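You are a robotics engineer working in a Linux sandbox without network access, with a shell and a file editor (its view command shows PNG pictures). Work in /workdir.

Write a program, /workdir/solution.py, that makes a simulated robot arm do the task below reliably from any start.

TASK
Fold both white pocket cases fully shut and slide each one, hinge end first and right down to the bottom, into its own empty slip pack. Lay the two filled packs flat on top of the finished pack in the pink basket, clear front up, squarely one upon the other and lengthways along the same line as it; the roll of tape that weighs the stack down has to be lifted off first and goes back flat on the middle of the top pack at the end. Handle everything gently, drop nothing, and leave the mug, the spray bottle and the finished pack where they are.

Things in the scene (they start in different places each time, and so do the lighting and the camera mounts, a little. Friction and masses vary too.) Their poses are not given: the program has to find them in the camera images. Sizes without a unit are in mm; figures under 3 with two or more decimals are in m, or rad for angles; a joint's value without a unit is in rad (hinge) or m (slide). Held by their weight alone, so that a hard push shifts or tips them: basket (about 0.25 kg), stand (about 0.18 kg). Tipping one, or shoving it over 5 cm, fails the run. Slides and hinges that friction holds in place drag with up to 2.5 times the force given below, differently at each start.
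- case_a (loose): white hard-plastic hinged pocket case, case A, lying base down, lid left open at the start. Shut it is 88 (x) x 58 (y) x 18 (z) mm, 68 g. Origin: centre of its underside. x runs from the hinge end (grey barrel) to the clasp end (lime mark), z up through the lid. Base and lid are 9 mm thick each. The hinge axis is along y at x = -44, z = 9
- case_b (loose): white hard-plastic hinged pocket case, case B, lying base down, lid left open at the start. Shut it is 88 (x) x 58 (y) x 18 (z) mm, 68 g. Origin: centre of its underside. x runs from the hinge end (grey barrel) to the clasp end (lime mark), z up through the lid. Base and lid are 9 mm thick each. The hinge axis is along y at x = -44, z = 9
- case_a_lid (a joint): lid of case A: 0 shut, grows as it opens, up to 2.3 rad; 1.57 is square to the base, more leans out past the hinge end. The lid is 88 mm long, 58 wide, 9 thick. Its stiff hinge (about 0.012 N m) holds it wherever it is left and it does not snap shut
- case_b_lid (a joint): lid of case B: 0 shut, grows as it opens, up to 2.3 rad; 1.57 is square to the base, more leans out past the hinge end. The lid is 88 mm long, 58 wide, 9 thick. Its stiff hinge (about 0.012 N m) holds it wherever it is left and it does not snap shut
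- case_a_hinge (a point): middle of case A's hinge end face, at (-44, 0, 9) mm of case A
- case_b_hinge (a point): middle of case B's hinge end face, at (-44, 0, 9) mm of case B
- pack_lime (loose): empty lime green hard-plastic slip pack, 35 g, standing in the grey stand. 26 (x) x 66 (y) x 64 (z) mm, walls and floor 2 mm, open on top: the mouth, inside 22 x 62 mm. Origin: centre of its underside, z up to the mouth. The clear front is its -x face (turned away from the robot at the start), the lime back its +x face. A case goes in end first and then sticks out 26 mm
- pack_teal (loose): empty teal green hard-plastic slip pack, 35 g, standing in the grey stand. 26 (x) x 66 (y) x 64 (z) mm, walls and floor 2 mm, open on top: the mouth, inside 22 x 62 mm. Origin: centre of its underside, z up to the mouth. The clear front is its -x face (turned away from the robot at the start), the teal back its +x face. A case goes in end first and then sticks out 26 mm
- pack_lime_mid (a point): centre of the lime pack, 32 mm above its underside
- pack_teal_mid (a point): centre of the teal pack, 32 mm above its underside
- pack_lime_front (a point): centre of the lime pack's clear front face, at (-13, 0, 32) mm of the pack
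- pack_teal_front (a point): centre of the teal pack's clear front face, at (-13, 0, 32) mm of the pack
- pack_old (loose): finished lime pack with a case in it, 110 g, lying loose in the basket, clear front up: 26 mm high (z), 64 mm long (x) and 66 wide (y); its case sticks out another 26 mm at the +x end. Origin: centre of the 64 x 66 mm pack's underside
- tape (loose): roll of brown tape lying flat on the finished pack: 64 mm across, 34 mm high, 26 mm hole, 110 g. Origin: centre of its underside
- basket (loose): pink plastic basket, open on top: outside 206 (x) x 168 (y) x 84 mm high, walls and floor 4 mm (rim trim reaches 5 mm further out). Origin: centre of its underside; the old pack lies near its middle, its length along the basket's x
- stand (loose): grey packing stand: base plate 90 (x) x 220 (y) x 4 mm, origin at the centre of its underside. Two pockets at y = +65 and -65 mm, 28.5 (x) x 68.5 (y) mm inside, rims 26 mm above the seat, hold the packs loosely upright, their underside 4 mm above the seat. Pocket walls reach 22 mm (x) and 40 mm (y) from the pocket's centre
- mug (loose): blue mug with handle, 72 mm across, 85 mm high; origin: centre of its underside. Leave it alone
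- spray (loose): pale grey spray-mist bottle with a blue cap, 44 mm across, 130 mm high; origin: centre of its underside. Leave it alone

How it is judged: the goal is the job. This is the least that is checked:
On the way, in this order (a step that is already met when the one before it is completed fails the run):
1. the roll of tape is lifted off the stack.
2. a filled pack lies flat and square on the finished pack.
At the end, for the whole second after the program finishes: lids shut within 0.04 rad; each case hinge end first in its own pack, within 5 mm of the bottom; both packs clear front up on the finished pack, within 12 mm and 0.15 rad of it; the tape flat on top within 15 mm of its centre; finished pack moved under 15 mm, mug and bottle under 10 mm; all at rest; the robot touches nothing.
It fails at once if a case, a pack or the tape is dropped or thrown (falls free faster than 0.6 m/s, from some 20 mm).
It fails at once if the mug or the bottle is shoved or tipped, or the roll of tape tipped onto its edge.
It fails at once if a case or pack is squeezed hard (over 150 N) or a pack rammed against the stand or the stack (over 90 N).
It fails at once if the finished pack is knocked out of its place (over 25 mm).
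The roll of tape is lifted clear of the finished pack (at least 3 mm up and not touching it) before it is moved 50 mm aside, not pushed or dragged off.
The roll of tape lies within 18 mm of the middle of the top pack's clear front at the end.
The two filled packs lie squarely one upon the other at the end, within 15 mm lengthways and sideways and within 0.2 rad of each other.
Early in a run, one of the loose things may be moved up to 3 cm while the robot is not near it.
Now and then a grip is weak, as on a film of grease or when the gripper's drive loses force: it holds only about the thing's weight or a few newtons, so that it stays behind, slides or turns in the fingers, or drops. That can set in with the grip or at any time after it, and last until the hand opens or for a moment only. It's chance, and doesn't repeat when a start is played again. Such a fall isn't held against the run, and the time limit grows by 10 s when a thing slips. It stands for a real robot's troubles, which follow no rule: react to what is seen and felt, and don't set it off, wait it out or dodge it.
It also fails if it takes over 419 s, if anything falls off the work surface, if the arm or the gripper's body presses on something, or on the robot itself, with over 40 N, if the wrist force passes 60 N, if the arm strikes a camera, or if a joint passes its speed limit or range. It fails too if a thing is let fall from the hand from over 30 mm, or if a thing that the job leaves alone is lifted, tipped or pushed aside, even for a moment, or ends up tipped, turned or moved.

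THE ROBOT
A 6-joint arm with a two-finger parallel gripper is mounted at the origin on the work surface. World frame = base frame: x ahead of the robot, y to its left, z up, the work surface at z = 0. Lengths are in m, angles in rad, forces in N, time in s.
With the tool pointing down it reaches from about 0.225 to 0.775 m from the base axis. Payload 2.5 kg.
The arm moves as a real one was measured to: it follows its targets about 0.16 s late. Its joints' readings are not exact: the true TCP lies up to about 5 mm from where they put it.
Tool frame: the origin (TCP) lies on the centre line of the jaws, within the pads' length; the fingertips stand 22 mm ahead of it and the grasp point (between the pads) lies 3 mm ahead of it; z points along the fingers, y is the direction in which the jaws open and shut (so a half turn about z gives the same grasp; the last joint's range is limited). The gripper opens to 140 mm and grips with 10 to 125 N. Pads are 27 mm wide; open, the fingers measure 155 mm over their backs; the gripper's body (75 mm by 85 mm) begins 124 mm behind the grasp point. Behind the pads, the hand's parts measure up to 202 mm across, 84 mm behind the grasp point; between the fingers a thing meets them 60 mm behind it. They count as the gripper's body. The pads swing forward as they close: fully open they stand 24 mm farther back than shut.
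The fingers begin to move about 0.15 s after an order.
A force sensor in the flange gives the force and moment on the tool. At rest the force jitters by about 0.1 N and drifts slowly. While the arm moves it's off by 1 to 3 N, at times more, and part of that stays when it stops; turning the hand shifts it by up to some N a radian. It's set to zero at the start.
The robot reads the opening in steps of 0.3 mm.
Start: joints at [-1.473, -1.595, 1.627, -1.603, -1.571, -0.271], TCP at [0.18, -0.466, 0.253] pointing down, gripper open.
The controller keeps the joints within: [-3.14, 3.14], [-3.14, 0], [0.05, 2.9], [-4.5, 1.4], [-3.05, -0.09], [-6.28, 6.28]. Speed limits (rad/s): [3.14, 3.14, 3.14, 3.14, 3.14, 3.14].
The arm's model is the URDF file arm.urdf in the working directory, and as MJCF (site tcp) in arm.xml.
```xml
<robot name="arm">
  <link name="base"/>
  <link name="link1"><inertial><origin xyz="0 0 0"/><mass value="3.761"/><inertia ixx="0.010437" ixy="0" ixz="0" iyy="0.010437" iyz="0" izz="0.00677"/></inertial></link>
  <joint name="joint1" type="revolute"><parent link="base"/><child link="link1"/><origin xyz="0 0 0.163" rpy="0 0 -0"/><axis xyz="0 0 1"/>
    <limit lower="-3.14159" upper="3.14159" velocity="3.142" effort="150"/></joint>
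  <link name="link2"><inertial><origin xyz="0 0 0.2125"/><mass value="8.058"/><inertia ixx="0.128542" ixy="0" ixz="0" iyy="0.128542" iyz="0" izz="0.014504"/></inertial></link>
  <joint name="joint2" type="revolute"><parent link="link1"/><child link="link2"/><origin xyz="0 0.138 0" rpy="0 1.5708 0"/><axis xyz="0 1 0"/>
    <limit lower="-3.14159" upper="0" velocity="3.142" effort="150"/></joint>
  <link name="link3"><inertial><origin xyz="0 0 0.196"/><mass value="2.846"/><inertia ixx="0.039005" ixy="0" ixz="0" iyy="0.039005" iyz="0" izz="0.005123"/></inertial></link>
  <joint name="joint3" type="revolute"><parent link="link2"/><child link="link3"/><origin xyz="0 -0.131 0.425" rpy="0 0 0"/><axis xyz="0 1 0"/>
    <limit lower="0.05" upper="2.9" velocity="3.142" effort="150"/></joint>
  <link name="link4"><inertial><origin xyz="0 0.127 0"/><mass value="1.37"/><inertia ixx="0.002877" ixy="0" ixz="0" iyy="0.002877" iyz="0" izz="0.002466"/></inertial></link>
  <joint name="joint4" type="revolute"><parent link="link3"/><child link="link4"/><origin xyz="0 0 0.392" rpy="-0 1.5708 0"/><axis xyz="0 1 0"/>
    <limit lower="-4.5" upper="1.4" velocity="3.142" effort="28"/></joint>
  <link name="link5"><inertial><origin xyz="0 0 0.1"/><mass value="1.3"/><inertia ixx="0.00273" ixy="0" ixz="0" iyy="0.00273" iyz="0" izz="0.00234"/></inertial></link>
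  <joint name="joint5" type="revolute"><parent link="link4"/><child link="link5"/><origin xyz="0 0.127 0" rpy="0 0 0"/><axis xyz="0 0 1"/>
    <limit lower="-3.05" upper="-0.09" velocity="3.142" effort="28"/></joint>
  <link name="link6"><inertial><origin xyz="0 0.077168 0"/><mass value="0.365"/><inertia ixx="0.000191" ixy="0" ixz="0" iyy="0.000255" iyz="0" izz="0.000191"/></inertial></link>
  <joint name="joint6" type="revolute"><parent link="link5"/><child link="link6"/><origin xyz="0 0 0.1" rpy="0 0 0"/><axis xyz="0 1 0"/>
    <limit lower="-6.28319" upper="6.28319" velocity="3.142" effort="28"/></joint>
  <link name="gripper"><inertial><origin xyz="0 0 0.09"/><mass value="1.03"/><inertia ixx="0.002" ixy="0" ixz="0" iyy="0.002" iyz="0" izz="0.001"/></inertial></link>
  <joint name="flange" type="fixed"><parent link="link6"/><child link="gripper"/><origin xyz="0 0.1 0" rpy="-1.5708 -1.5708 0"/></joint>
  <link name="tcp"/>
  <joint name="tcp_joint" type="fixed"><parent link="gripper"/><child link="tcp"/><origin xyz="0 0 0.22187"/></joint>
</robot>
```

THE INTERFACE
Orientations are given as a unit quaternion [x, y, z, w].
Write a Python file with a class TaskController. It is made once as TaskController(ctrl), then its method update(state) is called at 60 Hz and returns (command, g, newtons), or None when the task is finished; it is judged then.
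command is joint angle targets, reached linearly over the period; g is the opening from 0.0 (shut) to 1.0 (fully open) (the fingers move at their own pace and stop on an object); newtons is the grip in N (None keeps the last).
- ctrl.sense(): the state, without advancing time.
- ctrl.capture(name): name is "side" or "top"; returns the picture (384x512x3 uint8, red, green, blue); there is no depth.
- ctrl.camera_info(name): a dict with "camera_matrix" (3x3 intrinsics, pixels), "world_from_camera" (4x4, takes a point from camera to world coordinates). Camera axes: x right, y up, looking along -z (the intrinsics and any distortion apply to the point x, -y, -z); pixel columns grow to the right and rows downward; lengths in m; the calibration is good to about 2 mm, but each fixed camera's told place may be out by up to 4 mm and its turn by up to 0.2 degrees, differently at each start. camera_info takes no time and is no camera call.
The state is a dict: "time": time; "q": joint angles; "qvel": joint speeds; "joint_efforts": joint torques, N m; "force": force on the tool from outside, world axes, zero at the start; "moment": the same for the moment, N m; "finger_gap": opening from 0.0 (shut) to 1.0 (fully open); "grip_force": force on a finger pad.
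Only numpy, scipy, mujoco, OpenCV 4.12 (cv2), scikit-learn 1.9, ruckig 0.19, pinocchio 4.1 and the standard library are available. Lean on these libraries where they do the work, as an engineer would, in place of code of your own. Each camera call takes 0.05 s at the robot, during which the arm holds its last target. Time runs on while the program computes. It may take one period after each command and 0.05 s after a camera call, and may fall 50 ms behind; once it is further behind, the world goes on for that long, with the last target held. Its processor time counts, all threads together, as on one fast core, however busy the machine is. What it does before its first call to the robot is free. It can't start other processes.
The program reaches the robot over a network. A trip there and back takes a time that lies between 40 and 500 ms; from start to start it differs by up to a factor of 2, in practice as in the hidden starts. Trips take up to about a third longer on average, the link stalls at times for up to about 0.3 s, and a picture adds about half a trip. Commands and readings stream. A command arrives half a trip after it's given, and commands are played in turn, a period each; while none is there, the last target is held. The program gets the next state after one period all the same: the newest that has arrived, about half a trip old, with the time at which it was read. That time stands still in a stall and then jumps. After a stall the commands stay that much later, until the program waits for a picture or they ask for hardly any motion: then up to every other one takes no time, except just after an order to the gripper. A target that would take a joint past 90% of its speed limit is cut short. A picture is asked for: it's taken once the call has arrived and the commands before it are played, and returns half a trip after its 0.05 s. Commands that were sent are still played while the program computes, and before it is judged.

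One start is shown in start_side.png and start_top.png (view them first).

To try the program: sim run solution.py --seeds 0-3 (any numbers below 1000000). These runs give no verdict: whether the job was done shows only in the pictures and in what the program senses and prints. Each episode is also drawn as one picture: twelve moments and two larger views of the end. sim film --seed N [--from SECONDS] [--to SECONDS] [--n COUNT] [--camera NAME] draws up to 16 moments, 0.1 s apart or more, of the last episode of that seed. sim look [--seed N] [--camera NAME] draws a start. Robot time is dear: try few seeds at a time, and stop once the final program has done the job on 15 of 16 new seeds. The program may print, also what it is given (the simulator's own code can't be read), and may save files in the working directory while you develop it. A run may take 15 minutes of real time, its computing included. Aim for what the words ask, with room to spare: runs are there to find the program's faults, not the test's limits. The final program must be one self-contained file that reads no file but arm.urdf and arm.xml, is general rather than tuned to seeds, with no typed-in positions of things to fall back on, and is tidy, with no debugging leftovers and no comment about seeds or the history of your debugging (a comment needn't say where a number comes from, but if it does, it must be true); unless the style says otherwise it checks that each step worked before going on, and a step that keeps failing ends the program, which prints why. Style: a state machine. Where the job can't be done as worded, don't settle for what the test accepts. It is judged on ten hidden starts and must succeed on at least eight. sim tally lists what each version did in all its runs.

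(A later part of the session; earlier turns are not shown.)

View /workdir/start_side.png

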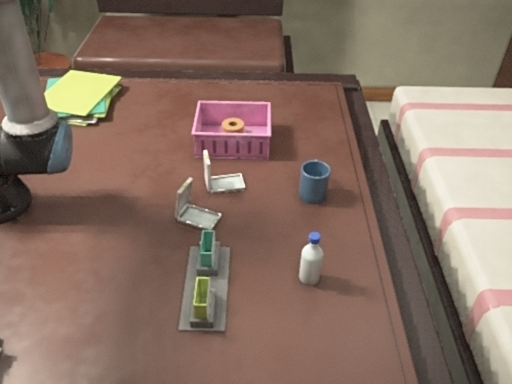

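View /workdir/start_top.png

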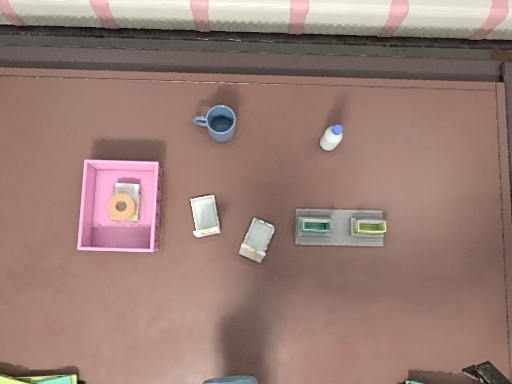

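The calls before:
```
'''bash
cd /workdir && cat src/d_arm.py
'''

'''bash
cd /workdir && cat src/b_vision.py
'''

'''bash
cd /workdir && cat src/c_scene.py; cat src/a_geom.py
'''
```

```text


# ---------------------------------------------------------------- the arm

JOINT_RANGES = np.array([(-3.1, 3.1), (-3.1, -0.04), (0.35, 2.68), (-4.45, 1.35), (-3.0, -0.2), (-6.2, 6.2)])
JOINT_SPEED, JOINT_ACCELERATION = 1.5, 3.0
# Capsules around the links: link, the two ends in its frame, radius.
LINK_CAPSULES = [
    (1, (0, 0, -0.1), (0, 0, 0.02), 0.065),
    (2, (0, -0.1, 0), (0, 0.02, 0), 0.06), (2, (0, 0, 0), (0, 0, 0.4), 0.052),
    (3, (0, 0.02, 0), (0, 0.14, 0), 0.058), (3, (0, 0, 0), (0, 0, 0.39), 0.042),
    (4, (0, -0.02, 0), (0, 0.12, 0), 0.042),
    (5, (0, 0, -0.02), (0, 0, 0.1), 0.042), (5, (0, -0.02, 0.1), (0, 0.1, 0.1), 0.042),
]


def chain(start, end, radius):
    """Balls (x, y, z, radius) along a capsule."""
    count = int(np.linalg.norm(np.subtract(end, start)) / (0.8 * radius)) + 2
    return np.c_[np.linspace(start, end, count), np.full(count, radius)]


def hand_balls(gap):
    """Balls in the tool frame around the pads, and around the rest of the gripper."""
    tip, half = fingertip_reach(gap), gap / 2
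    pads, rest = [], [chain((0, 0, -0.15), (0, 0, -0.22), 0.046)]
    for side in (-1, 1):
        y = side * (half + 0.004)
        pads += [chain((x, y, tip - 0.003), (x, y, tip - 0.06), 0.004) for x in (-0.0105, 0.0105)]
        rest += [chain((0, side * (half + 0.006), tip - 0.048), (0, side * (half + 0.006), tip - 0.07), 0.013),
                 chain((0, side * (half + 0.018), tip - 0.088), (0, side * 0.055, -0.135), 0.02),
                 chain((0, side * half, tip - 0.088), (0, side * 0.015, -0.135), 0.018)]
    return np.concatenate(pads), np.concatenate(rest)


def line(start, end):
    """Poses along a straight move with an even turn, without the first."""
    shift, rotation = end[:3, 3] - start[:3, 3], turn_vector(end[:3, :3] @ start[:3, :3].T)
    count = int(max(np.linalg.norm(shift) / 0.015, np.linalg.norm(rotation) / 0.1)) + 3
    return [frame(start[:3, 3] + s * shift, turn(s * rotation) @ start[:3, :3]) for s in np.linspace(0, 1, count + 1)[1:]]


def raised(pose, height):
    return shifted(pose, max(height - pose[2, 3], 0.0) * Z)


class Arm:
    """Kinematics, collision checks and timing.  A path is an array of joint readings."""

    def __init__(self):
        folder = os.path.dirname(os.path.abspath(__file__)) if "__file__" in globals() else "."
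        self.model = mujoco.MjModel.from_xml_path(next(filter(os.path.exists, (folder + "/arm.xml", "arm.xml"))))
        self.data = mujoco.MjData(self.model)
        self.offsets = np.zeros(6)
        chains = [(link, chain(*capsule)) for link, *capsule in LINK_CAPSULES]
        self.link_balls = np.concatenate([balls for _, balls in chains])
        self.ball_links = np.concatenate([[link] * len(balls) for link, balls in chains])

    def pose(self, q, offsets=None):
        self.data.qpos[:] = q + (self.offsets if offsets is None else offsets)
        mujoco.mj_kinematics(self.model, self.data)
        return frame(self.data.site_xpos[0], self.data.site_xmat[0].reshape(3, 3))

    def solve(self, goal, q, any_turn=False):
        """The joint readings near q for a tool pose; with `any_turn` the last joint is unwound."""
        jacobian = np.zeros((6, 6))
        for _ in range(40):
            pose = self.pose(q)
            error = np.r_[goal[:3, 3] - pose[:3, 3], turn_vector(goal[:3, :3] @ pose[:3, :3].T)]
            if np.abs(error).max() < 5e-6:
                q = np.r_[q[:5], wrapped(q[5])] if any_turn else q
                if np.all((JOINT_RANGES[:, 0] < q) & (q < JOINT_RANGES[:, 1])):
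                    return q
                break
            mujoco.mj_comPos(self.model, self.data)
            mujoco.mj_jacSite(self.model, self.data, jacobian[:3], jacobian[3:], 0)
            step = np.linalg.solve(jacobian.T @ jacobian + 1e-6 * np.eye(6), jacobian.T @ error)
            q = q + step * min(1.0, 0.3 / np.abs(step).max())
        raise NoPath("out of reach")

    def through(self, q, poses):
        path = [q]
        for pose in poses:
            path.append(self.solve(pose, path[-1]))
        return np.array(path)

    def straight(self, q, goal):
        return self.through(q, line(self.pose(q), goal))

    def balls(self, path, hand):
        """For each point of a path: the tool pose, the centres of the links' balls and those of the hand's."""
        poses, links = [], []
        for q in path:
            poses.append(self.pose(q))
            rotations = self.data.xmat[self.ball_links].reshape(-1, 3, 3)
            links.append(np.einsum("bij,bj->bi", rotations, self.link_balls[:, :3]) + self.data.xpos[self.ball_links])
        return poses, np.array(links), np.array([apply(pose, hand[:, :3]) for pose in poses])

    def check(self, path, gap, obstacles, load=None, margin=0.0):
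        """Raises NoPath unless the path is clear.  `load` is the carried thing, in the tool frame."""
        pads, rest = hand_balls(gap)
        hand = np.concatenate([pads, rest])
        poses, links, centres = self.balls(path, hand)
        wrist, trunk = self.ball_links >= 4, self.ball_links <= 2
        centres = np.concatenate([centres, links[:, wrist]], axis=1)
        radii = np.r_[hand[:, 3], self.link_balls[wrist, 3]]
        apart = np.linalg.norm(centres[:, len(pads):, None] - links[:, None, trunk], axis=-1)
        if np.any(apart < radii[len(pads):, None] + self.link_balls[trunk, 3] + 0.06):
            raise NoPath("the arm would touch itself")
        radii[len(pads):] += 4 * MM
        if np.any(centres[..., 2] < radii - 1 * MM):
            raise NoPath("the hand would touch the table")
        if load:
            low, high = load.corners().min(0), load.corners().max(0)
            grid = np.array(list(product(*np.linspace(low, high, 7).T)))
            points = np.r_[load.corners(), grid[load.distance(grid) < 1 * MM]]
            carried = np.array([apply(pose, points) for pose in poses])
            if carried[..., 2].min() < 5 * MM:
                raise NoPath("the load would touch the table")
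        for thing in obstacles:
            extra = margin + 0.012 * (thing.kind in ("mug", "spray"))
            if np.any(thing.distance(centres) < radii + extra):
                raise NoPath(f"the hand would touch the {thing.kind}")
            if load and np.any(thing.distance(carried) < (7 * MM if "pack" in thing.kind else 15 * MM) + extra):
                raise NoPath(f"the load would touch the {thing.kind}")

    def across(self, q, goal):
        """A straight move or, where that would leave the arm's reach on the way, an even move of the joints."""
        try:
            return self.straight(q, goal)
        except NoPath:
            return np.linspace(q, self.solve(goal, q, any_turn=True), 30)

    def route(self, q, goal, gap, obstacles, load=None, lowest=0.0):
        """Paths up, across and down to a goal, crossing as low as is clear."""
        start = self.pose(q)
        reason = NoPath("it is too high")
        for height in np.arange(max(lowest, min(start[2, 3], goal[2, 3])), 0.3, 0.025):
            try:
                paths, here = [], q
                for leg, pose in enumerate((raised(start, height), raised(goal, height), goal)):
                    if not np.allclose(pose, self.pose(here), atol=1e-4):
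                        paths.append(self.across(here, pose) if leg == 1 else self.straight(here, pose))
                        here = paths[-1][-1]
                        if leg:
                            self.check(paths[-1], gap, obstacles, load)
                return paths
            except NoPath as problem:
                reason = problem
        raise reason

    def timed(self, path, speed):
        """The targets, one for each tick, that follow a path smoothly from rest to rest."""
        steps = len(path) - 1
        length = np.linalg.norm(np.diff([self.pose(q)[:3, 3] for q in path], axis=0), axis=1).max() * steps + 1e-6
        sweep = np.abs(np.diff(path, axis=0)).max() * steps + 1e-6
        limits = ruckig.InputParameter(1)
        limits.current_position, limits.target_position = [0.0], [1.0]
        limits.max_velocity = [min(speed / length, JOINT_SPEED / sweep, 10.0)]
        limits.max_acceleration = [min(2.5 * speed / length, JOINT_ACCELERATION / sweep, 50.0)]
        limits.max_jerk = [6 * limits.max_acceleration[0]]
        profile = ruckig.Trajectory(1)
        ruckig.Ruckig(1).calculate(limits, profile)
        times = np.arange(TICK, profile.duration + TICK, TICK)
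        return CubicSpline(np.linspace(0, 1, len(path)), path)([profile.at_time(t)[0][0] for t in times])

    def shadow(self, q, gap, camera):
        """The pixels that the robot, its pads apart, may cover in a camera's picture."""
        hand = hand_balls(gap)[1]
        _, links, centres = self.balls([q], hand)
        centres, radii = np.r_[links[0], centres[0]], np.r_[self.link_balls[:, 3], hand[:, 3]] + 4 * MM
        depths = (centres - camera.position) @ camera.pose[:3, 2]
        mask = np.zeros(PICTURE_SHAPE, np.uint8)
        for pixel, radius in zip(camera.project(centres), radii * camera.matrix[0, 0] / depths):
            cv2.circle(mask, tuple(int(n) for n in np.rint(pixel)), int(radius + 1), 1, -1)
        return mask.view(bool)


# ---------------------------------------------------------------- hand-eye calibration

def sight_pads(view, pads):
    """The pixel at which the TCP really is, going by the dark ends of the pads; None if they are not clear."""
    def ends(thing, length):
        mask = np.zeros(view.shape, np.uint8)
        for solid, pose in thing.parts():
            pixels = view.camera.project(apply(pose, np.maximum(solid.corners, (-1, -1, -length))))
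            cv2.fillConvexPoly(mask, cv2.convexHull(np.rint(pixels * 16).astype(np.int32)), 1, shift=4)
        return mask

    def surroundings(thing):
        return cv2.dilate(ends(thing, 0.02), np.ones((7, 7), np.uint8))

    pads = replace(pads, kind="pads as seen")
    reach, tcp = 9, pads.pose[:3, 3]
    left, top, width, height = cv2.boundingRect(surroundings(pads))
    if min(left, top, view.shape[1] - left - width, view.shape[0] - top - height) < reach:
        return None
    window = np.s_[top:top + height, left:left + width]
    brightness = view.channels[..., 0]
    darkness = np.where(view.colours["plain"] & (brightness < 170), 1.0, np.clip((75 - brightness) / 30, 0, 1))
    darkness = darkness[top - reach:top + height + reach, left - reach:left + width + reach].astype(np.float32)
    scores = cv2.matchTemplate(darkness, ends(pads, 0.06)[window].astype(np.float32), cv2.TM_CCOEFF_NORMED,
                               mask=surroundings(pads)[window].astype(np.float32))
    _, score, _, place = cv2.minMaxLoc(np.nan_to_num(scores, nan=0.0, posinf=0.0))
    pads = pads.at(shifted(pads.pose, view.camera.point_at(view.camera.project(tcp) + place - reach, tcp[2]) - tcp))
    comparison = Comparison(view, [], surroundings(pads).view(bool))
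    if score < 0.6 or len(comparison.pixels) < 100:
        return None
    pads, _, share = fit(pads, freedom(0.01 * view.camera.pose[:3, :2].T), [comparison], (1.2, FINE))
    return view.camera.project(pads.pose[:3, 3]) if share > 0.45 else None


def calibrated(arm, cameras, sightings, touches):
    """Joint offsets and corrected cameras that agree with the sightings of the TCP and the touches of the table.

    A sighting is (camera index, joint readings, pixel); a touch is (joint readings, pad corners in the tool frame).
    """
    doubts = np.r_[np.full(6, 0.003), np.tile(np.repeat([0.003, 0.002], 3), len(cameras))]

    def unpack(scaled):
        offsets, *changes = (scaled * doubts).reshape(-1, 6)
        return offsets, [camera.corrected(change) for camera, change in zip(cameras, changes)]

    def misfits(scaled):
        offsets, corrected = unpack(scaled)
        seen = [(corrected[i].project(arm.pose(q, offsets)[:3, 3]) - pixel) / 0.25 for i, q, pixel in sightings]
        felt = [apply(arm.pose(q, offsets), corners)[:, 2].min() / (0.2 * MM) for q, corners in touches]
        return np.r_[*seen, felt, scaled]

    result = least_squares(misfits, np.zeros(len(doubts)), loss="soft_l1", f_scale=2.0)
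    return *unpack(result.x), 0.25 * np.abs(result.fun[:2 * len(sightings)]).max()
```

```text


# ---------------------------------------------------------------- cameras and model fitting

class Camera:
    def __init__(self, matrix, pose):
        """`pose` has x to the right, y down and z ahead."""
        self.matrix, self.pose = np.asarray(matrix), pose
        self.position = pose[:3, 3]
        self.rays = pose[:3, :3] @ np.linalg.inv(self.matrix)
        self.projection = self.matrix @ np.linalg.inv(pose)[:3]

    def project(self, points):
        scaled = np.asarray(points) @ self.projection[:, :3].T + self.projection[:, 3]
        return scaled[..., :2] / scaled[..., 2:]

    def point_at(self, pixels, height):
        pixels = np.asarray(pixels, float)
        rays = pixels @ self.rays[:, :2].T + self.rays[:, 2]
        return self.position + rays * (height - self.position[2]) / rays[..., 2:]

    def corrected(self, change):
        return Camera(self.matrix, frame(self.position + change[:3], turn(change[3:]) @ self.pose[:3, :3]))


class Canvas:
    """Depth-buffered drawing of things into a window of a picture, finer than its pixels.

    Each cell holds the number of the colour patch seen there, 0 being the background.
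    """

    def __init__(self, camera, corner, size, fineness):
        self.camera, self.fineness = camera, fineness
        self.origin = np.asarray(corner) - 0.5 + 0.5 / fineness
        self.size = tuple(int(n) for n in size)
        self.patches = np.zeros((self.size[1] * fineness, self.size[0] * fineness), np.uint8)
        self.nearness = np.zeros(self.patches.shape, np.float32)
        self.count = 1

    def draw(self, thing):
        for solid, pose in thing.parts():
            self.draw_solid(solid, pose)
        return self

    def draw_solid(self, solid, pose):
        cells = (self.camera.project(apply(pose, solid.points)) - self.origin) * self.fineness
        lows = np.maximum(np.minimum.reduceat(cells, solid.starts).astype(int) - 1, 0)
        highs = np.minimum(np.maximum.reduceat(cells, solid.starts).astype(int) + 2, self.patches.shape[::-1])
        eye = (self.camera.position - pose[:3, 3]) @ pose[:3, :3]
        standoffs = solid.normals @ eye - solid.levels
        shown = np.flatnonzero((standoffs > 1e-3) & (highs > lows).all(1))
        if not len(shown):
            return
        slopes = solid.normals @ pose[:3, :3].T @ self.camera.rays
        for i in shown:
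            (left, top), (right, bottom) = lows[i], highs[i]
            inside = np.zeros((bottom - top, right - left), np.uint8)
            polygon = cells[solid.starts[i]:solid.ends[i]] - lows[i]
            cv2.fillConvexPoly(inside, np.rint(polygon * 16).astype(np.int32), 1, shift=4)
            a, b, c = -slopes[i] / standoffs[i]
            across = a * (np.arange(left, right) / self.fineness + self.origin[0]) + c
            down = b * (np.arange(top, bottom) / self.fineness + self.origin[1])
            nearness = down.astype(np.float32)[:, None] + across.astype(np.float32)
            buffer = self.nearness[top:bottom, left:right]
            wins = inside.view(bool) & (nearness > buffer - 2e-5)
            np.copyto(buffer, nearness, where=wins)
            np.copyto(self.patches[top:bottom, left:right], self.count + solid.patches[i], where=wins)
        self.count += solid.patch_count

    def copy(self):
        twin = copy.copy(self)
        twin.patches, twin.nearness = self.patches.copy(), self.nearness.copy()
        return twin

    def painted(self, colours):
        """The picture that results from giving each patch a colour."""
        table = np.zeros((256, 1, 3), np.float32)
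        table[:len(colours), 0] = colours
        return cv2.resize(cv2.LUT(cv2.merge([self.patches] * 3), table), self.size, interpolation=cv2.INTER_AREA)

    def coverage(self):
        """The share of each pixel that each patch covers."""
        width, height = self.size
        pixel = (np.arange(height).repeat(self.fineness)[:, None] * width + np.arange(width).repeat(self.fineness))
        counts = np.bincount((pixel * self.count + self.patches).ravel(), minlength=width * height * self.count)
        return counts.reshape(height, width, -1).astype(np.float32) / self.fineness ** 2


class View:
    """One camera's picture.  `hidden` marks the pixels that the robot may cover."""
    BRIGHTNESS_AND_HUE = np.array([[0.3, 0.5, 0.2], [1.5, -1.5, 0], [0, 1, -1]], np.float32)

    def __init__(self, camera, picture, hidden=None):
        self.camera, self.picture = camera, picture
        self.shape = PICTURE_SHAPE
        self.hidden = np.zeros(self.shape, bool) if hidden is None else hidden

    @cached_property
    def channels(self):
        return self.picture.astype(np.float32) @ self.BRIGHTNESS_AND_HUE.T

    def outline(self, *things, grow=0):
        mask = np.zeros(self.shape, np.uint8)
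        for thing in things:
            for solid, pose in thing.parts():
                pixels = np.rint(self.camera.project(apply(pose, solid.points)) * 16).astype(np.int32)
                cv2.fillConvexPoly(mask, cv2.convexHull(pixels), 1, shift=4)
        return cv2.dilate(mask, np.ones((2 * grow + 1,) * 2, np.uint8)).view(bool)

    def share_of(self, colour, point, radius=1):
        """The share of the pixels around a point that have a colour."""
        column, row = np.clip(np.rint(self.camera.project(point)).astype(int), radius, np.array(self.shape[::-1]) - 1)
        return float(self.colours[colour][row - radius:row + radius + 1, column - radius:column + radius + 1].mean())

    def facing(self, point, normal):
        """How squarely a face is seen: 1 head on, 0 edge on or from behind."""
        sight = self.camera.position - point
        return max(float(normal @ sight / np.linalg.norm(sight)), 0.0)

    def within(self, points, mask, margin):
        """Those of the points that are seen at least `margin` pixels inside a mask."""
        mask = cv2.erode(mask.astype(np.uint8), np.ones((2 * margin + 1,) * 2), borderValue=0)
        column, row = np.clip(self.camera.project(points).astype(int), 0, np.array(self.shape[::-1]) - 1).T
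        return points[mask[row, column] > 0]

    @cached_property
    def colours(self):
        """Masks of the colours that tell things apart, from ratios that shadows leave unchanged."""
        red, green, blue = cv2.split(self.picture.astype(np.float32) + 1)
        redness, yellowness = (red - green) / (red + green), (green - blue) / (green + blue)
        around = cv2.medianBlur(np.clip(redness * 1000, 0, 255).astype(np.uint8), 91) / 1000
        plain = redness < np.clip(0.5 * around, 0.02, 0.06)
        pink = (redness > 0.02) & (yellowness < -0.02)
        orange = (redness > 0.04) & (yellowness > 0.075) & (red > 150)
        roll = cv2.morphologyEx(orange.view(np.uint8), cv2.MORPH_OPEN, np.ones((3, 3)))
        roll = cv2.morphologyEx(roll, cv2.MORPH_CLOSE, np.ones((15, 15))).view(bool)
        return {"plain": plain, "pink": pink, "orange": roll, "not pink": ~pink,
                "clasp": (redness < 0.02) & (yellowness > 0.06),
                "pale": plain & (np.abs(yellowness) < 0.08) & (redness > -0.06),
                "lime": plain & (yellowness > 0.12) & (redness > -0.12),
                "teal": (redness < -0.08) & (yellowness > 0.01) & (yellowness < 0.12),
                "blue": plain & (yellowness < -0.04),
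                "table": ~(plain | pink | orange)}


def gradients(picture, blur, pixels):
    """Both slopes of a blurred picture at the chosen pixels, one column per channel."""
    smooth = cv2.GaussianBlur(picture, (0, 0), blur).reshape(-1, picture.shape[2])
    width = picture.shape[1]
    return np.concatenate([smooth[pixels + 1] - smooth[pixels - 1], smooth[pixels + width] - smooth[pixels - width]]) / 2


FINE = 0.7


class Fit(NamedTuple):
    """A fitted thing, and the edges it explains beyond its surroundings: in all, and as a share."""
    thing: Thing
    gain: float
    share: float


class Comparison:
    """Compares the edges of a drawn thing with those in one picture.

    The colour of each patch is fitted along with the pose, which makes the fit blind to the lighting.
    """
    LENS_BLUR = 0.45
    MARGIN = 5

    def __init__(self, view, context, region):
        region = region & ~view.hidden
        left, top, width, height = cv2.boundingRect(region.view(np.uint8))
        corner = np.maximum((left - 4, top - 4), 0)
        end = np.minimum((left + width + 4, top + height + 4), view.shape[::-1])
        window = np.s_[corner[1]:end[1], corner[0]:end[0]]
        self.channels = np.ascontiguousarray(view.channels[window])
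        self.pixels = np.flatnonzero(np.pad(region[window][1:-1, 1:-1], 1))
        self.backdrop = Canvas(view.camera, corner, end - corner, 5 if width * height < 3500 else 3)
        for other in context:
            self.backdrop.draw(other)

    def match(self, thing, blur):
        """Fits the colours; returns the misfit of the edges, row by row."""
        self.blur = np.hypot(blur, self.LENS_BLUR)
        seen = gradients(self.channels, blur, self.pixels)
        canvas = self.backdrop.copy().draw(thing) if thing else self.backdrop
        self.basis = gradients(canvas.coverage(), self.blur, self.pixels)
        self.weights = np.ones((len(seen), 1), np.float32)
        for _ in range(2):
            self.colours = self.best_colours(seen)
            misfit = seen - self.basis @ self.colours
            squares = np.sum(misfit ** 2, axis=1, keepdims=True)
            self.weights = 1 / np.sqrt(1 + squares / (6 / blur) ** 2)
        return misfit

    def unexplained(self, thing):
        """The strength of the edges that are left over with the thing, or with None, drawn in."""
        return float(np.sum(self.match(thing, FINE) ** 2))

    def best_colours(self, target):
        weighted = self.basis * self.weights
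        return np.linalg.solve(weighted.T @ self.basis + 2e-3 * np.eye(weighted.shape[1]), weighted.T @ target)

    def equations(self, thing, nudged, blur):
        """Weighted linear equations for the step, in nudges, that brings the drawing onto the picture."""
        misfit = self.match(thing, blur)
        columns = []
        for ahead, behind in nudged:
            change = (self.backdrop.copy().draw(ahead).painted(self.colours)
                      - self.backdrop.copy().draw(behind).painted(self.colours))
            slope = gradients(change, self.blur, self.pixels) / 2
            columns.append(((slope - self.basis @ self.best_colours(slope)) * np.sqrt(self.weights)).ravel())
        misfit = (misfit * np.sqrt(self.weights)).ravel()
        noise = 5 * blur * max(misfit.std(), 1.0)
        return np.array(columns).T / noise, misfit / noise


def freedom(shifts=(), turns=(), joint=0.0):
    """The ways in which a fit may move a thing, each as large as it is expected to be."""
    rows = [[*shift, 0, 0, 0, 0] for shift in shifts] + [[0, 0, 0, *axis, 0] for axis in turns]
    return np.array(rows + [[0] * 6 + [joint]] * bool(joint))


def fit(thing, ways, comparisons, blurs=(2.0, 1.2, FINE)):
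    """Moves a thing until its drawing agrees best with the pictures (Gauss-Newton, coarse to fine)."""
    comparisons = [comparison for comparison in comparisons if len(comparison.pixels) > 60]
    if not comparisons:
        raise StepFailed(f"the {thing.kind} is hidden from both cameras")
    corners = thing.corners()
    travel = np.array([np.abs(thing.moved(0.01 * way).corners() - corners).max() * 100 for way in ways])
    nudges = 1 * MM / travel
    amounts = np.zeros(len(ways))
    for blur in blurs:
        for _ in range(4):
            nudged = [[thing.moved((amounts + sign * step) @ ways) for sign in (1, -1)] for step in np.diag(nudges)]
            matrices, misfits = zip(*(c.equations(thing.moved(amounts @ ways), nudged, blur) for c in comparisons))
            step = np.linalg.lstsq(np.vstack([*matrices, np.diag(nudges)]), np.r_[*misfits, -amounts], rcond=None)[0]
            size = np.abs(step).max()
            amounts += nudges * step * min(1.2, 3 * blur / max(size, 1e-9))
            if size < 0.3 * blur:
                break
    thing = thing.moved(amounts @ ways)
    before, after = (np.array([c.unexplained(drawn) for c in comparisons]) for drawn in (None, thing))
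    return Fit(thing, (before - after).sum(), 1 - after.sum() / before.sum())


def best_fit(guesses, ways, views, context):
    comparisons = [Comparison(view, context, view.outline(*guesses, grow=Comparison.MARGIN)) for view in views]
    return max((fit(guess, ways, comparisons) for guess in guesses), key=lambda result: result.gain)


def search(view, evidence, guesses, reach):
    """Slides each guess's outline over a map that is 1 on the thing's colour and -1 off it.

    Returns (pixels covered, share of the outline that they make, moved guess), the best first.
    """
    found = []
    border = reach + 60
    evidence = cv2.copyMakeBorder(evidence.astype(np.float32), *[border] * 4, cv2.BORDER_CONSTANT, value=-1)
    for guess in guesses:
        mask = view.outline(guess).view(np.uint8)
        left, top, width, height = cv2.boundingRect(mask)
        if not width:
            continue
        stencil = mask[top:top + height, left:left + width].astype(np.float32)
        area = evidence[top + 60:top + height + border + reach, left + 60:left + width + border + reach]
        _, score, _, place = cv2.minMaxLoc(cv2.matchTemplate(area, stencil, cv2.TM_CCORR))
        centre = guess.centre()
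        target = view.camera.point_at(view.camera.project(centre) + place - reach, centre[2])
        found.append((score, score / stencil.sum(), guess.at(shifted(guess.pose, target - centre))))
    return sorted(found, key=lambda entry: -entry[0])


def blobs(mask, smallest):
    """The centres of the mask's patches, largest first."""
    _, _, stats, centres = cv2.connectedComponentsWithStats(mask.view(np.uint8))
    areas = stats[1:, cv2.CC_STAT_AREA]
    return [centres[1 + i] for i in np.argsort(-areas) if areas[i] >= smallest]
```

```text


# ---------------------------------------------------------------- the scene

CASES, PACKS = ("case A", "case B"), ("lime", "teal")
PACK_THICKNESS = 26 * MM
PACK_MIDDLE = np.array([0, 0, 32]) * MM
PACK_MOUTH = np.array([0, 0, 64]) * MM
CLASP = np.array([44, 0, 9]) * MM
PLATE = 4 * MM          # thickness of the basket's floor and of the stand's plate
LEVELS = (0.0, 18 * MM, 26 * MM, *(PLATE + PACK_THICKNESS * np.arange(4)))
FRONT_UP = turn(np.pi / 2 * Y)
JOINT_DOUBT = {"case": 0.4, "filled pack": 4 * MM}
CONVINCING = 0.56       # a thing that explains a smaller share of the edges around it is searched for anew


def sliding(thing, tilt=0.0):
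    """How a fit may move a thing that rests on something level or, given a `tilt`, leans on something."""
    round_from_above = thing.kind == "tape" and abs(upward(thing)[2]) > 0.9
    shifts, turns = [0.01 * X, 0.01 * Y], [] if round_from_above else [0.15 * Z]
    if tilt:
        shifts, turns = [*shifts, 0.04 * tilt * Z], [*turns, tilt * X, tilt * Y]
    return freedom(shifts, turns, JOINT_DOUBT.get(thing.kind, 0.0))


def upward(thing):
    """The world's vertical in the thing's own axes."""
    return thing.pose[2, :3]


def bottom(thing):
    return thing.corners()[:, 2].min()


def difference(a, b):
    """How far the corners of a thing lie from those of the same thing at another pose."""
    return np.linalg.norm(a.corners() - b.corners(), axis=1).max()


def spun(thing, angles):
    return [thing.at(turned_about(thing.pose, thing.centre(), angle * Z)) for angle in angles]


def placed(thing, point, level):
    """The thing with its centre over a point, resting at a level."""
    return thing.at(shifted(thing.pose, point - thing.centre())).resting(level)


def all_round(count, span=2 * np.pi):
    return np.arange(count) * span / count


def workspace(points):
    """The part of the work surface in front of the robot on which the job is laid out."""
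    x, y = points[..., 0], points[..., 1]
    return (x > 0.3) & (x < 0.87) & (np.abs(y) < 0.52)


def ways_to_lie(kind):
    """The attitudes in which a thing can come to rest."""
    flat, on_side, on_end = (frame(rotation=turn(np.pi / 2 * axis)) for axis in (0 * Z, X, Y))
    if kind == "case":
        return ([Thing(kind, flat, lid) for lid in (0.0, 0.5, 1.2, 1.6, 2.0)]
                + [Thing(kind, on_side, lid) for lid in (0.0, 0.6)] + [Thing(kind, on_end)])
    if kind == "tape":
        return [Thing(kind, flat), Thing(kind, on_side)]
    if kind == "pack":
        return [Thing(kind, pose) for pose in (flat, on_side, on_end)]
    return [Thing(kind, flat), *(Thing(kind, pose, room) for pose in (on_side, on_end) for room in (0.0, 0.025))]


def colour_vote(views, thing, colour, point, normal):
    """Positive if a face of the thing is seen to have a colour at a point, negative if it is seen not to."""
    point, normal = apply(thing.pose, point), thing.pose[:3, :3] @ normal
    return sum(max(view.facing(point, normal) - 0.05, 0.0) if view.share_of(colour, point) > 0.2
               else -max(view.facing(point, normal) - 0.3, 0.0) for view in views)


def clasp_vote(views, case):
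    """Positive if the lime mark is at the end of a shut case at which it is expected."""
    return colour_vote(views, case, "clasp", CLASP, X) - colour_vote(views, case, "clasp", CASE_HINGE, -X)


def end_for_end(case):
    return case.at(case.pose @ frame(rotation=turn(np.pi * Z)))


class Scene:
    """Where the things are, kept up to date from the pictures.  `lost` names those that may have fallen."""

    def __init__(self):
        self.things, self.last_seen, self.lost, self.doubted = {}, {}, set(), set()
        self.views = []

    def __getitem__(self, name):
        return self.things[name]

    def others(self, *names):
        return [thing for name, thing in self.things.items() if name not in names and name not in self.lost]

    def neighbours(self, thing, name):
        return [other for other in self.others(name) if other.distance(thing.centre()) < 0.13]

    def expect(self, name, thing):
        """Notes where a thing has been put.  A case that lies on its lid is treated like one on its base."""
        if thing.kind == "case" and upward(thing)[2] < -0.5:
            thing = thing.at(turned_about(thing.pose, apply(thing.pose, CASE_HINGE), np.pi * thing.pose[:3, 0]))
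        self.things[name] = thing
        self.last_seen.pop(name, None)

    # -- finding things

    def survey(self, views):
        """The first look, from above only: the cameras do not agree with each other yet."""
        self.things.clear()
        self.last_seen.clear()
        self.update(views[:1])
        self.views = views

    def recalibrate(self, camera):
        """Moves everything to where a corrected top camera puts it."""
        for name, thing in self.things.items():
            centre = thing.centre()
            corrected = camera.point_at(self.views[0].camera.project(centre), centre[2])
            self.expect(name, thing.at(shifted(thing.pose, corrected - centre)))

    def update(self, views):
        """Finds anew every thing whose part of the top picture has changed."""
        top = views[0]
        self.earlier, self.views = (self.views or views)[0], views
        self.on_table = workspace(top.camera.point_at(np.dstack(np.indices(top.shape)[::-1]), 0.0)) & ~top.hidden
        first = not self.things
        finders = {"basket": self.find_basket, "stand": self.find_stand, "mug": self.find_mug,
                   "spray": self.find_spray, "old": self.find_old_pack, **dict.fromkeys(PACKS, self.find_pack),
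                   "tape": self.find_tape, **dict.fromkeys(CASES, self.find_case)}
        for name, finder in finders.items():
            if (first or name in self.things) and name not in self.lost and self.changed(name):
                thing = finder(name)
                if thing:
                    self.things[name], self.last_seen[name] = thing, top
                else:
                    self.lost.add(name)
        for name in finders:
            if name in self.lost:
                self.find_lost(name)
                self.lost.remove(name)
                self.last_seen[name] = top

    def changes(self, earlier):
        return np.abs(self.views[0].channels - earlier.channels).max(2) > 22

    def changed(self, name):
        return (name not in self.last_seen
                or np.count_nonzero(self.changes(self.last_seen[name]) & self.views[0].outline(self[name], grow=2)) > 8)

    def still_there(self, name, views, pads):
        """Checks a thing from close by.  If in doubt, it is searched for at the next update."""
        thing = self[name]
        seen = best_fit([thing], sliding(thing), views, [*self.neighbours(thing, name), pads])
        drift = max(np.linalg.norm(np.diff(view.camera.project([seen.thing.centre(), thing.centre()]), axis=0))
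                    for view in views)
        if drift < 2.2 and seen.share > (0.15 if name in self.doubted else 0.42):
            self.doubted.discard(name)
            return True
        self.lost.add(name)
        self.doubted.add(name)
        return False

    def evidence(self, colour, covering=()):
        top = self.views[0]
        evidence = np.where(top.colours[colour] & self.on_table, 1.0, -1.0)
        evidence[top.hidden | top.outline(*covering)] = 0
        return evidence

    def spots(self, name, mask, smallest, height):
        found = [self.views[0].camera.point_at(pixel, height) for pixel in blobs(mask & self.on_table, smallest)]
        if not found:
            raise StepFailed(f"cannot see the {name}")
        return found

    def refine(self, name, guesses, tilt=0.0):
        return best_fit(guesses, sliding(guesses[0], tilt), self.views, self.neighbours(guesses[0], name))

    def follow(self, name, *guesses, convincing=CONVINCING):
        """The thing near where it is expected, or None if it is not clearly there."""
        leaning = np.abs(upward(self[name])).max() < 0.9999
        seen = self.refine(name, [self[name], *guesses], 0.05 * leaning)
        return seen.thing if seen.share > convincing else None

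    def find_large(self, name, colour, spot, angles):
        """Guesses for a thing: where its outline fits best and, if known, where it was."""
        guesses = spun(Thing(name, frame(spot * (1, 1, 0))), angles)
        _, share, thing = search(self.views[0], self.evidence(colour), guesses, 25)[0]
        if share < 0.3:
            raise StepFailed(f"cannot make out the {name}")
        return [thing, self[name]] if name in self.things else [thing]

    def find_basket(self, name):
        spot = self.spots(name, self.views[0].colours["pink"], 1500, 0.04)[0]
        return self.refine(name, self.find_large(name, "pink", spot, all_round(36, np.pi) - np.pi / 2)).thing

    def find_stand(self, name):
        known = self.things.get(name)
        spot = known.centre() if known else self.spots(name, self.views[0].colours["plain"], 1500, 0.0)[0]
        guesses = self.find_large(name, "plain", spot, all_round(36, np.pi) - np.pi / 2)
        packs = [pack for pack in PACKS if self.in_stand(pack)]
        moved = not known or difference(*guesses) > 10 * MM
        context = self.others(name, *packs) if moved else self.others(name)
        stand = best_fit(guesses, sliding(guesses[0]), self.views, context).thing
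        if known and difference(stand, known) > 3 * MM:
            for pack in packs:
                self.expect(pack, self[pack].at(stand.pose @ np.linalg.inv(known.pose) @ self[pack].pose))
        return stand

    def find_mug(self, name):
        spot = self.spots(name, self.views[0].colours["blue"], 200, 0.05)[0]
        return self.find_large(name, "plain", spot, all_round(12))[0]

    def find_spray(self, name):
        top = self.views[0]
        spot = self.spots(name, top.colours["blue"] & ~top.outline(self["mug"], grow=6), 25, 0.125)[0]
        return self.find_large(name, "plain", spot, [0.0])[0]

    def find_old_pack(self, name):
        if name in self.things and any(self.in_basket(pack) or pack in self.lost for pack in PACKS):
            return self[name]
        top, basket = self.views[0], self["basket"]
        flat = placed(Thing("filled pack", frame(rotation=basket.pose[:3, :3] @ FRONT_UP)), basket.centre(), PLATE)
        evidence = np.where(top.colours["orange"], 0.0, self.evidence("not pink"))
        guesses = [search(top, evidence, spun(flat, end + np.linspace(-0.4, 0.4, 9)), 18)[0][2] for end in (0, np.pi)]
        under_tape = cv2.dilate(top.colours["orange"].view(np.uint8), np.ones((5, 5))).view(bool)
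        seen = best_fit(guesses, sliding(flat)[:3], [View(top.camera, top.picture, under_tape)], [basket])
        return seen.thing

    def seat_near(self, point):
        """The pose of a pack in the nearer of the stand's pockets, its clear front away from the robot."""
        stand = self["stand"].pose
        facing = turn(np.pi * Z * (stand[:3, 0] @ stand[:3, 3] > 0))
        seats = [stand @ frame((0, y * MM, PLATE), facing) for y in POCKETS]
        return min(seats, key=lambda pose: np.linalg.norm(pose[:3, 3] - point))

    def find_pack(self, name):
        top = self.views[0]
        if name not in self.things:
            spot = self.spots(name, top.colours[name] & top.outline(self["stand"], grow=8), 30, 0.04)[0]
            return self.refine(name, [Thing("pack", self.seat_near(spot))]).thing
        pack, stack = self[name], self.stack()
        if self.in_stand(name):
            return self.follow(name, pack.at(self.seat_near(pack.centre())), convincing=0.5)
        if stack[:1] == [name] and (len(stack) == 2 or self.lost & set(PACKS)):
            return pack
        under_tape = name in stack and (self.in_basket("tape") or "tape" in self.lost)
        return self.follow(name, convincing=0.15 if under_tape else CONVINCING)

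    def find_tape(self, name):
        return self.follow(name, convincing=0.45) if name in self.things else None

    def find_case(self, name):
        if name not in self.things:
            return None
        case, evidence = self[name], self.evidence("pale", self.others(name))
        lids = (1.3, 1.65, 2.0) if case.joint > 1.1 else (case.joint,)
        return self.follow(name, *(
            search(self.views[0], evidence, spun(replace(case, joint=lid), np.linspace(-0.45, 0.45, 7)), 18)[0][2]
            for lid in lids))

    def find_lost(self, name):
        """Searches the whole table, in every attitude, for a thing that is not where it was expected."""
        top, known = self.views[0], self.things.get(name)
        if name in CASES and known and self.fell_into_pack(name):
            return
        kinds = ["tape"] if name == "tape" else ["case"] if name in CASES else ["pack"]
        if known and (known.kind == "filled pack" or name in PACKS and self.lost & set(CASES)):
            kinds.append("filled pack")
        if name == "tape":
            own, evidence = top.colours["orange"], self.evidence("orange")
        else:
            solid = ~(top.colours["table"] | top.colours["pink"]) & self.on_table
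            taken = top.outline(*self.others(name), grow=1)
            own = solid & (~taken | self.changes(self.earlier))
            evidence = np.where(own, 1.0, np.where(solid, 0.0, -1.0))
        own = cv2.morphologyEx(own.view(np.uint8), cv2.MORPH_OPEN, np.ones((3, 3))).view(bool)
        results = [self.refine(name, [replace(known, kind=kind)]) for kind in kinds] if known else []
        spots = [top.camera.point_at(pixel, 0.02) for pixel in blobs(own & self.on_table, 120)]
        for spot in spots[:3 if known else 1]:
            found = [entry for kind in kinds for shape in ways_to_lie(kind) for end in (0, np.pi) for entry
                     in search(top, evidence, spun(placed(shape, spot, 0.0), all_round(12, np.pi) + end), 14)[:1]]
            found.sort(key=lambda entry: -entry[0])
            guesses = [self.settled(name, guess) for score, _, guess in found[:6] if score >= 0.6 * found[0][0]]
            for kind in kinds:
                alike = [guess for guess in guesses if guess.kind == kind]
                results += [self.refine(name, alike)] if alike else []
        results = [result for result in results if result.share > 0.15]
        if not results:
            raise StepFailed(f"cannot find the {name}")
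        best = max(results, key=lambda result: result.gain)
        if known:
            level, leaning = (self.refine(name, [best.thing], tilt) for tilt in (0.0, 0.3))
            leans = np.abs(upward(leaning.thing)).max() < 0.99 and 1 - leaning.share < 0.8 * (1 - level.share)
            best = leaning if leans else level
        self.things[name] = self.right_way_round(name, best.thing, known)
        if known and (known.kind, best.thing.kind) == ("filled pack", "pack"):
            case = next(case for case in CASES if case not in self.things)
            self.things[case] = Thing("case", known.pose)
            self.lost.add(case)
< truncated lines 306-308 >
...remove(case)
            del self.things[case]

    def fell_into_pack(self, name):
        for pack in PACKS:
            empty = self[pack]
            if empty.kind == "pack" and upward(empty)[2] > 0.95:
                context = [thing for thing in self.neighbours(empty, name) if thing is not empty]
                seen, without = (best_fit([guess], sliding(empty), self.views, context)
                                 for guess in (replace(empty, kind="filled pack"), empty))
                if seen.share > max(without.share, 0.4):
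                    self.things[pack] = seen.thing
                    self.lost.discard(pack)
                    del self.things[name]
                    return True
        return False

    def settled(self, name, guess):
        """The guess, moved along the top camera's line of sight to the lowest level at which it can rest."""
        camera, centre = self.views[0].camera, guess.centre()
        for level in sorted(LEVELS):
            thing = placed(guess, camera.point_at(camera.project(centre), centre[2] + level), level)
            if self.could_rest(name, thing):
                return thing
        return guess

    def right_way_round(self, name, thing, known):
        """Settles by colour what the outline leaves open: a pack's clear side, a shut case's clasp end."""
        if name in PACKS:
            vote = (colour_vote(self.views, thing, name, np.array([13, 0, 44]) * MM, X)
                    - colour_vote(self.views, thing, name, np.array([-13, 0, 44]) * MM, -X))
        elif name in CASES and known and thing.joint < 0.12:
            vote = clasp_vote(self.views, thing)
        else:
            return thing
        return thing if vote + 0.01 * thing.pose[:3, 0] @ known.pose[:3, 0] > 0 else end_for_end(thing)

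    # -- what the poses mean

    def could_rest(self, name, thing):
        """Whether the thing has something under it and is not inside anything else."""
        centre, level = thing.centre(), bottom(thing)
        core = np.r_[centre + (0.6, 0.6, 0.85) * (thing.corners() - centre), [centre]]
        foot = np.c_[core[:, :2], np.full(len(core), level)]
        others = self.others(name)
        inside = any(other.distance(core).min() < 0.5 * MM for other in others)
        return not inside and (level < 2 * MM or any(other.distance(foot).min() < 3 * MM for other in others))

    def in_basket(self, name):
        local = apply(np.linalg.inv(self["basket"].pose), self[name].centre())
        return bool(np.all(np.abs(local[:2]) < (0.103, 0.084)))

    def in_stand(self, name):
        if name not in self.things or name not in PACKS or upward(self[name])[2] < 0.95:
            return False
        x, y, z = apply(np.linalg.inv(self["stand"].pose), self[name].pose[:3, 3]) / MM
        return abs(x) < 10 and abs(abs(y) - POCKETS[0]) < 10 and z < 15

    def stack_pose(self, layer):
        """Where a filled pack belongs; layer 0 is the finished pack."""
        return shifted(self["old"].pose, layer * PACK_THICKNESS * Z)

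    def stack(self):
        """The filled packs that lie squarely on the finished pack, lowest first."""
        stack = []
        for layer, name in product((1, 2), PACKS):
            pack, goal = self.things.get(name), self.stack_pose(layer)
            if pack and pack.kind == "filled pack" and name not in self.lost and len(stack) == layer - 1:
                offset = np.linalg.norm(apply(pack.pose, PACK_MIDDLE) - apply(goal, PACK_MIDDLE))
                twist = np.linalg.norm(turn_vector(pack.pose[:3, :3] @ goal[:3, :3].T))
                if offset < 6 * MM and twist < 0.08 and pack.joint < 4.5 * MM:
                    stack.append(name)
        return stack

    def grid(self, near, height):
        """Points in easy reach, those nearest to `near` first."""
        points = np.array([(x, y, height) for x in np.arange(0.38, 0.7, 0.02) for y in np.arange(-0.44, 0.45, 0.02)])
        points = points[np.linalg.norm(points[:, :2], axis=1) < 0.7]
        return points[np.argsort(np.linalg.norm((points - near)[:, :2], axis=1))]

    def free_spots(self, near, clearance, *ignoring):
        """Points of bare table that both cameras see."""
        (top, side), points = self.views, self.grid(near, 0.0)
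        for thing in self.others(*ignoring):
            points = points[thing.distance(points) > clearance + 0.03 * (thing.kind in ("mug", "spray"))]
        bare = top.colours["table"] | top.outline(*self.others(), grow=4)
        bare = cv2.morphologyEx(bare.view(np.uint8), cv2.MORPH_CLOSE, np.ones((3, 3)))
        points = top.within(points, bare & ~top.hidden, 17)
        return side.within(points, ~(side.outline(*self.others(*ignoring)) | side.hidden), 2)

    def spots_before_bare_table(self, near, height):
        """Points in the air behind which both cameras see only the table."""
        points = self.grid(near, height)
        points = points[np.linalg.norm(points[:, :2], axis=1) > 0.46]
        for view in self.views:
            points = view.within(points, ~view.outline(*self.others()), 15)
            points = points[workspace(view.camera.point_at(view.camera.project(points), 0.0))]
        return points
"""Packs two pocket cases into slip packs and stacks these in the basket.

The controller is a state machine.  Its hub, LOOK, finds every thing in the pictures and picks the next
step from what it sees, so each step is checked and one that went wrong is done again.  Things are found
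by fitting drawn models to both cameras, which are first calibrated against the robot's own finger pads.
Units are metres, radians, newtons and seconds unless a name or a factor MM says otherwise.
"""
import copy
import os
from collections import Counter, deque
from dataclasses import dataclass, replace
from functools import cached_property
from itertools import product
from typing import NamedTuple

import cv2
import mujoco
import numpy as np
import ruckig
from scipy.interpolate import CubicSpline
from scipy.optimize import least_squares
from scipy.spatial.transform import Rotation

cv2.setNumThreads(1)

MM = 1e-3
TICK = 1 / 60
PICTURE_SHAPE = (384, 512)
X, Y, Z = np.eye(3)


class StepFailed(Exception):
    """A step did not work; it may be tried again."""


class NoPath(StepFailed):
    """A motion is out of reach or would hit something."""


class Slipped(StepFailed):
    """The thing in the hand was lost or has moved in the fingers."""


# ---------------------------------------------------------------- poses

def turn(vector):
    return cv2.Rodrigues(np.asarray(vector, float))[0]


def turn_vector(rotation):
    return Rotation.from_matrix(rotation).as_rotvec()


def frame(position=(0, 0, 0), rotation=np.eye(3)):
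    pose = np.eye(4)
    pose[:3, :3], pose[:3, 3] = rotation, position
    return pose


def apply(pose, points):
    return np.asarray(points) @ pose[:3, :3].T + pose[:3, 3]


def shifted(pose, shift):
    return frame(pose[:3, 3] + shift, pose[:3, :3])


def turned_about(pose, point, vector):
    rotation = turn(vector)
    return frame(point - rotation @ point, rotation) @ pose


def heading(direction):
    return np.arctan2(direction[1], direction[0])


def wrapped(angle, period=2 * np.pi):
    return (angle + period / 2) % period - period / 2


def hand_pose(position, yaw=0.0, lean=0.0):
    """Tool pose with level jaws.  The wrist leans from the vertical towards the heading `yaw`."""
    return frame(position, turn(yaw * Z) @ turn(lean * Y) @ turn(np.pi * X))


# ---------------------------------------------------------------- shapes

class Solid:
    """A rigid part.  Faces are (polygon in mm, outward normal, colour patch)."""

    def __init__(self, faces, cavity=None):
        self.cavity = cavity
        polygons, normals, patches = zip(*faces)
        self.points = np.concatenate(polygons) * MM
        self.ends = np.cumsum([len(polygon) for polygon in polygons])
        self.starts = np.r_[0, self.ends[:-1]]
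        self.normals = np.array(normals, float)
        self.levels = np.sum(self.normals * self.points[self.starts], axis=1)
        names = list(dict.fromkeys(patches))
        self.patches = [names.index(name) for name in patches]
        self.patch_count = len(names)
        self.low, self.high = self.points.min(0), self.points.max(0)
        self.corners = np.array(list(product(*zip(self.low, self.high))))


def rectangle(low, high, axis, sign, patch):
    """The face of a box (in mm) at its high (sign 1) or low (sign -1) end along an axis."""
    u, v = (axis + 1) % 3, (axis + 2) % 3
    polygon = np.empty((4, 3))
    polygon[:, axis] = (high if sign > 0 else low)[axis]
    polygon[:, u] = low[u], high[u], high[u], low[u]
    polygon[:, v] = low[v], low[v], high[v], high[v]
    return polygon, sign * np.eye(3)[axis], patch


def box(low, high, *marks):
    faces = [rectangle(low, high, axis, sign, (axis, sign)) for axis in range(3) for sign in (-1, 1)]
    return Solid(faces + list(marks))


def prism_walls(outline, bottom, top, sign, shades):
    faces = []
    for i, (a, b) in enumerate(zip(outline, np.roll(outline, -1, 0))):
        normal = np.array([b[1] - a[1], a[0] - b[0], 0]) / np.linalg.norm(b - a)
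        polygon = np.array([[*a, bottom], [*b, bottom], [*b, top], [*a, top]])
        faces.append((polygon, sign * normal, (sign, i * shades // len(outline))))
    return faces


def level_face(outline, height, sign, patch):
    return np.c_[outline, np.full(len(outline), height)], sign * Z, patch


def tub(outer, inner, bottom, floor, top):
    """An upright open vessel between two counter-clockwise outlines (in mm); a ring if `floor` is None."""
    faces = [level_face([outer[i - 1], outer[i], inner[i], inner[i - 1]], top, 1, ("rim", i * 4 // len(outer)))
             for i in range(len(outer))]
    faces += prism_walls(inner, floor or bottom, top, -1, 4) + prism_walls(outer, bottom, top, 1, 4)
    if floor:
        faces += [level_face(inner, floor, 1, "floor"), level_face(outer, bottom, -1, "underside")]
    return Solid(faces, cavity=(np.r_[inner.min(0), floor or -np.inf] * MM, np.r_[inner.max(0), np.inf] * MM))


def cylinder(radius, bottom, top):
    outline = circle(radius)
    return Solid([*prism_walls(outline, bottom, top, 1, 4), level_face(outline, top, 1, "top")])


def oblong(half_x, half_y, y=0.0):
    return np.array([(-1, -1), (1, -1), (1, 1), (-1, 1)]) * (half_x, half_y) + (0.0, y)


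def circle(radius):
    angles = np.linspace(0, 2 * np.pi, 20, endpoint=False)
    return radius * np.c_[np.cos(angles), np.sin(angles)]


CASE_HINGE = np.array([-44, 0, 9]) * MM
CASE_BASE = box((-44, -29, 0), (44, 29, 9), rectangle((-40, -25, 0), (40, 25, 9), 2, 1, "inside"))
CASE_LID = box((-44, -29, 9), (44, 29, 18), rectangle((-40, -25, 9), (40, 25, 18), 2, -1, "inside"),
               rectangle((0, -9, 9), (44, 9, 16), 0, 1, "clasp"))
CASE_SHUT = box((-44, -29, 0), (44, 29, 18), rectangle((0, -9, 2), (44, 9, 16), 0, 1, "clasp"),
                rectangle((18, -29, 0), (44, 29, 18), 2, -1, "outside the pack"))
CASE_IN_PACK = frame(np.array([9, 0, 46]) * MM, turn(-np.pi / 2 * Y))
PACK = tub(oblong(13, 33), oblong(11, 31), 0, 2, 64)
PACK_WITH_WINDOW = Solid([
    *(rectangle((-13, -33, 0), (13, 33, 64), *face, face) for face in ((0, 1), (1, -1), (1, 1), (2, -1))),
    *(rectangle((-13, -31 * side, 2), (11, -31 * side, 64), 1, side, "inner wall") for side in (-1, 1)),
    *(rectangle((-13, y, 14), (13, y + 2, 64), 0, -1, "edge") for y in (-33, 31)),
    *(rectangle((x, y, 0), (x + dx, y + dy, 64), 2, 1, "rim")
      for x, y, dx, dy in ((-13, -33, 26, 2), (-13, 31, 26, 2), (-13, -33, 2, 66), (11, -33, 2, 66))),
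    rectangle((11, -31, 2), (11, 31, 64), 0, -1, "inner back"), rectangle((-13, -33, 0), (13, 33, 14), 0, -1, "band")])
POCKETS = (65, -65)
SHAPES = {
    "basket": [tub(oblong(103, 84), oblong(99, 80), 0, 4, 78), tub(oblong(108, 89), oblong(99, 80), 78, None, 84)],
    "stand": [box((-45, -110, 0), (45, 110, 4)),
              *(tub(oblong(22, 40, y), oblong(14.25, 34.25, y), 4, None, 26) for y in POCKETS)],
    "tape": [tub(circle(32), circle(13), 0, None, 34)],
    "mug": [cylinder(36, 0, 85), box((36, -6, 15), (64, 6, 72))],
    "spray": [cylinder(22, 0, 98), cylinder(12, 98, 130)],
    "pack": [PACK],
    "shut case": [CASE_SHUT],
}
PAD = box((-13.5, -3.75, -65), (13.5, 3.75, 0))
PAD_AS_SEEN = box((-13, -3.2, -65), (13, 3.2, -0.5))     # its rounded edges make it look smaller
JAW_SPAN = 140 * MM


def fingertip_reach(gap):
    """How far the fingertips stand ahead of the TCP; the pads swing back on their links as they open."""
    link, swing = 0.1, gap / 2 - 5 * MM
    return 22 * MM - link + np.sqrt(link ** 2 - swing ** 2)


@dataclass(frozen=True, eq=False)
class Thing:
    """Something of known shape at a pose.

    `joint` is the lid angle of a "case", the room left under the case in a "filled pack", or the gap
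    between the "pads".
    """
    kind: str
    pose: np.ndarray
    joint: float = 0.0

    def parts(self):
        """The thing's solids with their poses in the world."""
        if self.kind == "case":
            lid = turned_about(np.eye(4), CASE_HINGE, -self.joint * Y)
            return [(CASE_BASE, self.pose), (CASE_LID, self.pose @ lid)]
        if self.kind == "filled pack":
            sag = -2 * MM * self.pose[2, 0] * X
            return [(PACK_WITH_WINDOW, self.pose), (CASE_SHUT, self.pose @ shifted(CASE_IN_PACK, sag + self.joint * Z))]
        if self.kind in ("pads", "pads as seen"):
            pad, tip = PAD if self.kind == "pads" else PAD_AS_SEEN, fingertip_reach(self.joint)
            return [(pad, self.pose @ frame((0, side * (self.joint / 2 + pad.high[1]), tip))) for side in (-1, 1)]
        return [(solid, self.pose) for solid in SHAPES[self.kind]]

    def corners(self):
        return np.concatenate([apply(pose, solid.corners) for solid, pose in self.parts()])

    def centre(self):
        return self.corners().mean(0)

    def at(self, pose):
        return replace(self, pose=pose)

    def moved(self, change):
        """The thing after a shift, a turn about its centre and a joint motion (3 + 3 + 1 numbers)."""
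        pose = shifted(turned_about(self.pose, self.centre(), change[3:6]), change[:3])
        return Thing(self.kind, pose, self.joint + change[6])

    def resting(self, level=0.0):
        return self.at(shifted(self.pose, (level - self.corners()[:, 2].min()) * Z))

    def distance(self, points):
        """Distances from points to the boxes around the thing's parts."""
        distances = []
        for solid, pose in self.parts():
            local = (points - pose[:3, 3]) @ pose[:3, :3]
            distance = np.linalg.norm(local - np.clip(local, solid.low, solid.high), axis=-1)
            if solid.cavity:
                distance = np.maximum(distance, np.minimum(local - solid.cavity[0], solid.cavity[1] - local).min(-1))
            distances.append(distance)
        return np.min(distances, axis=0)
```

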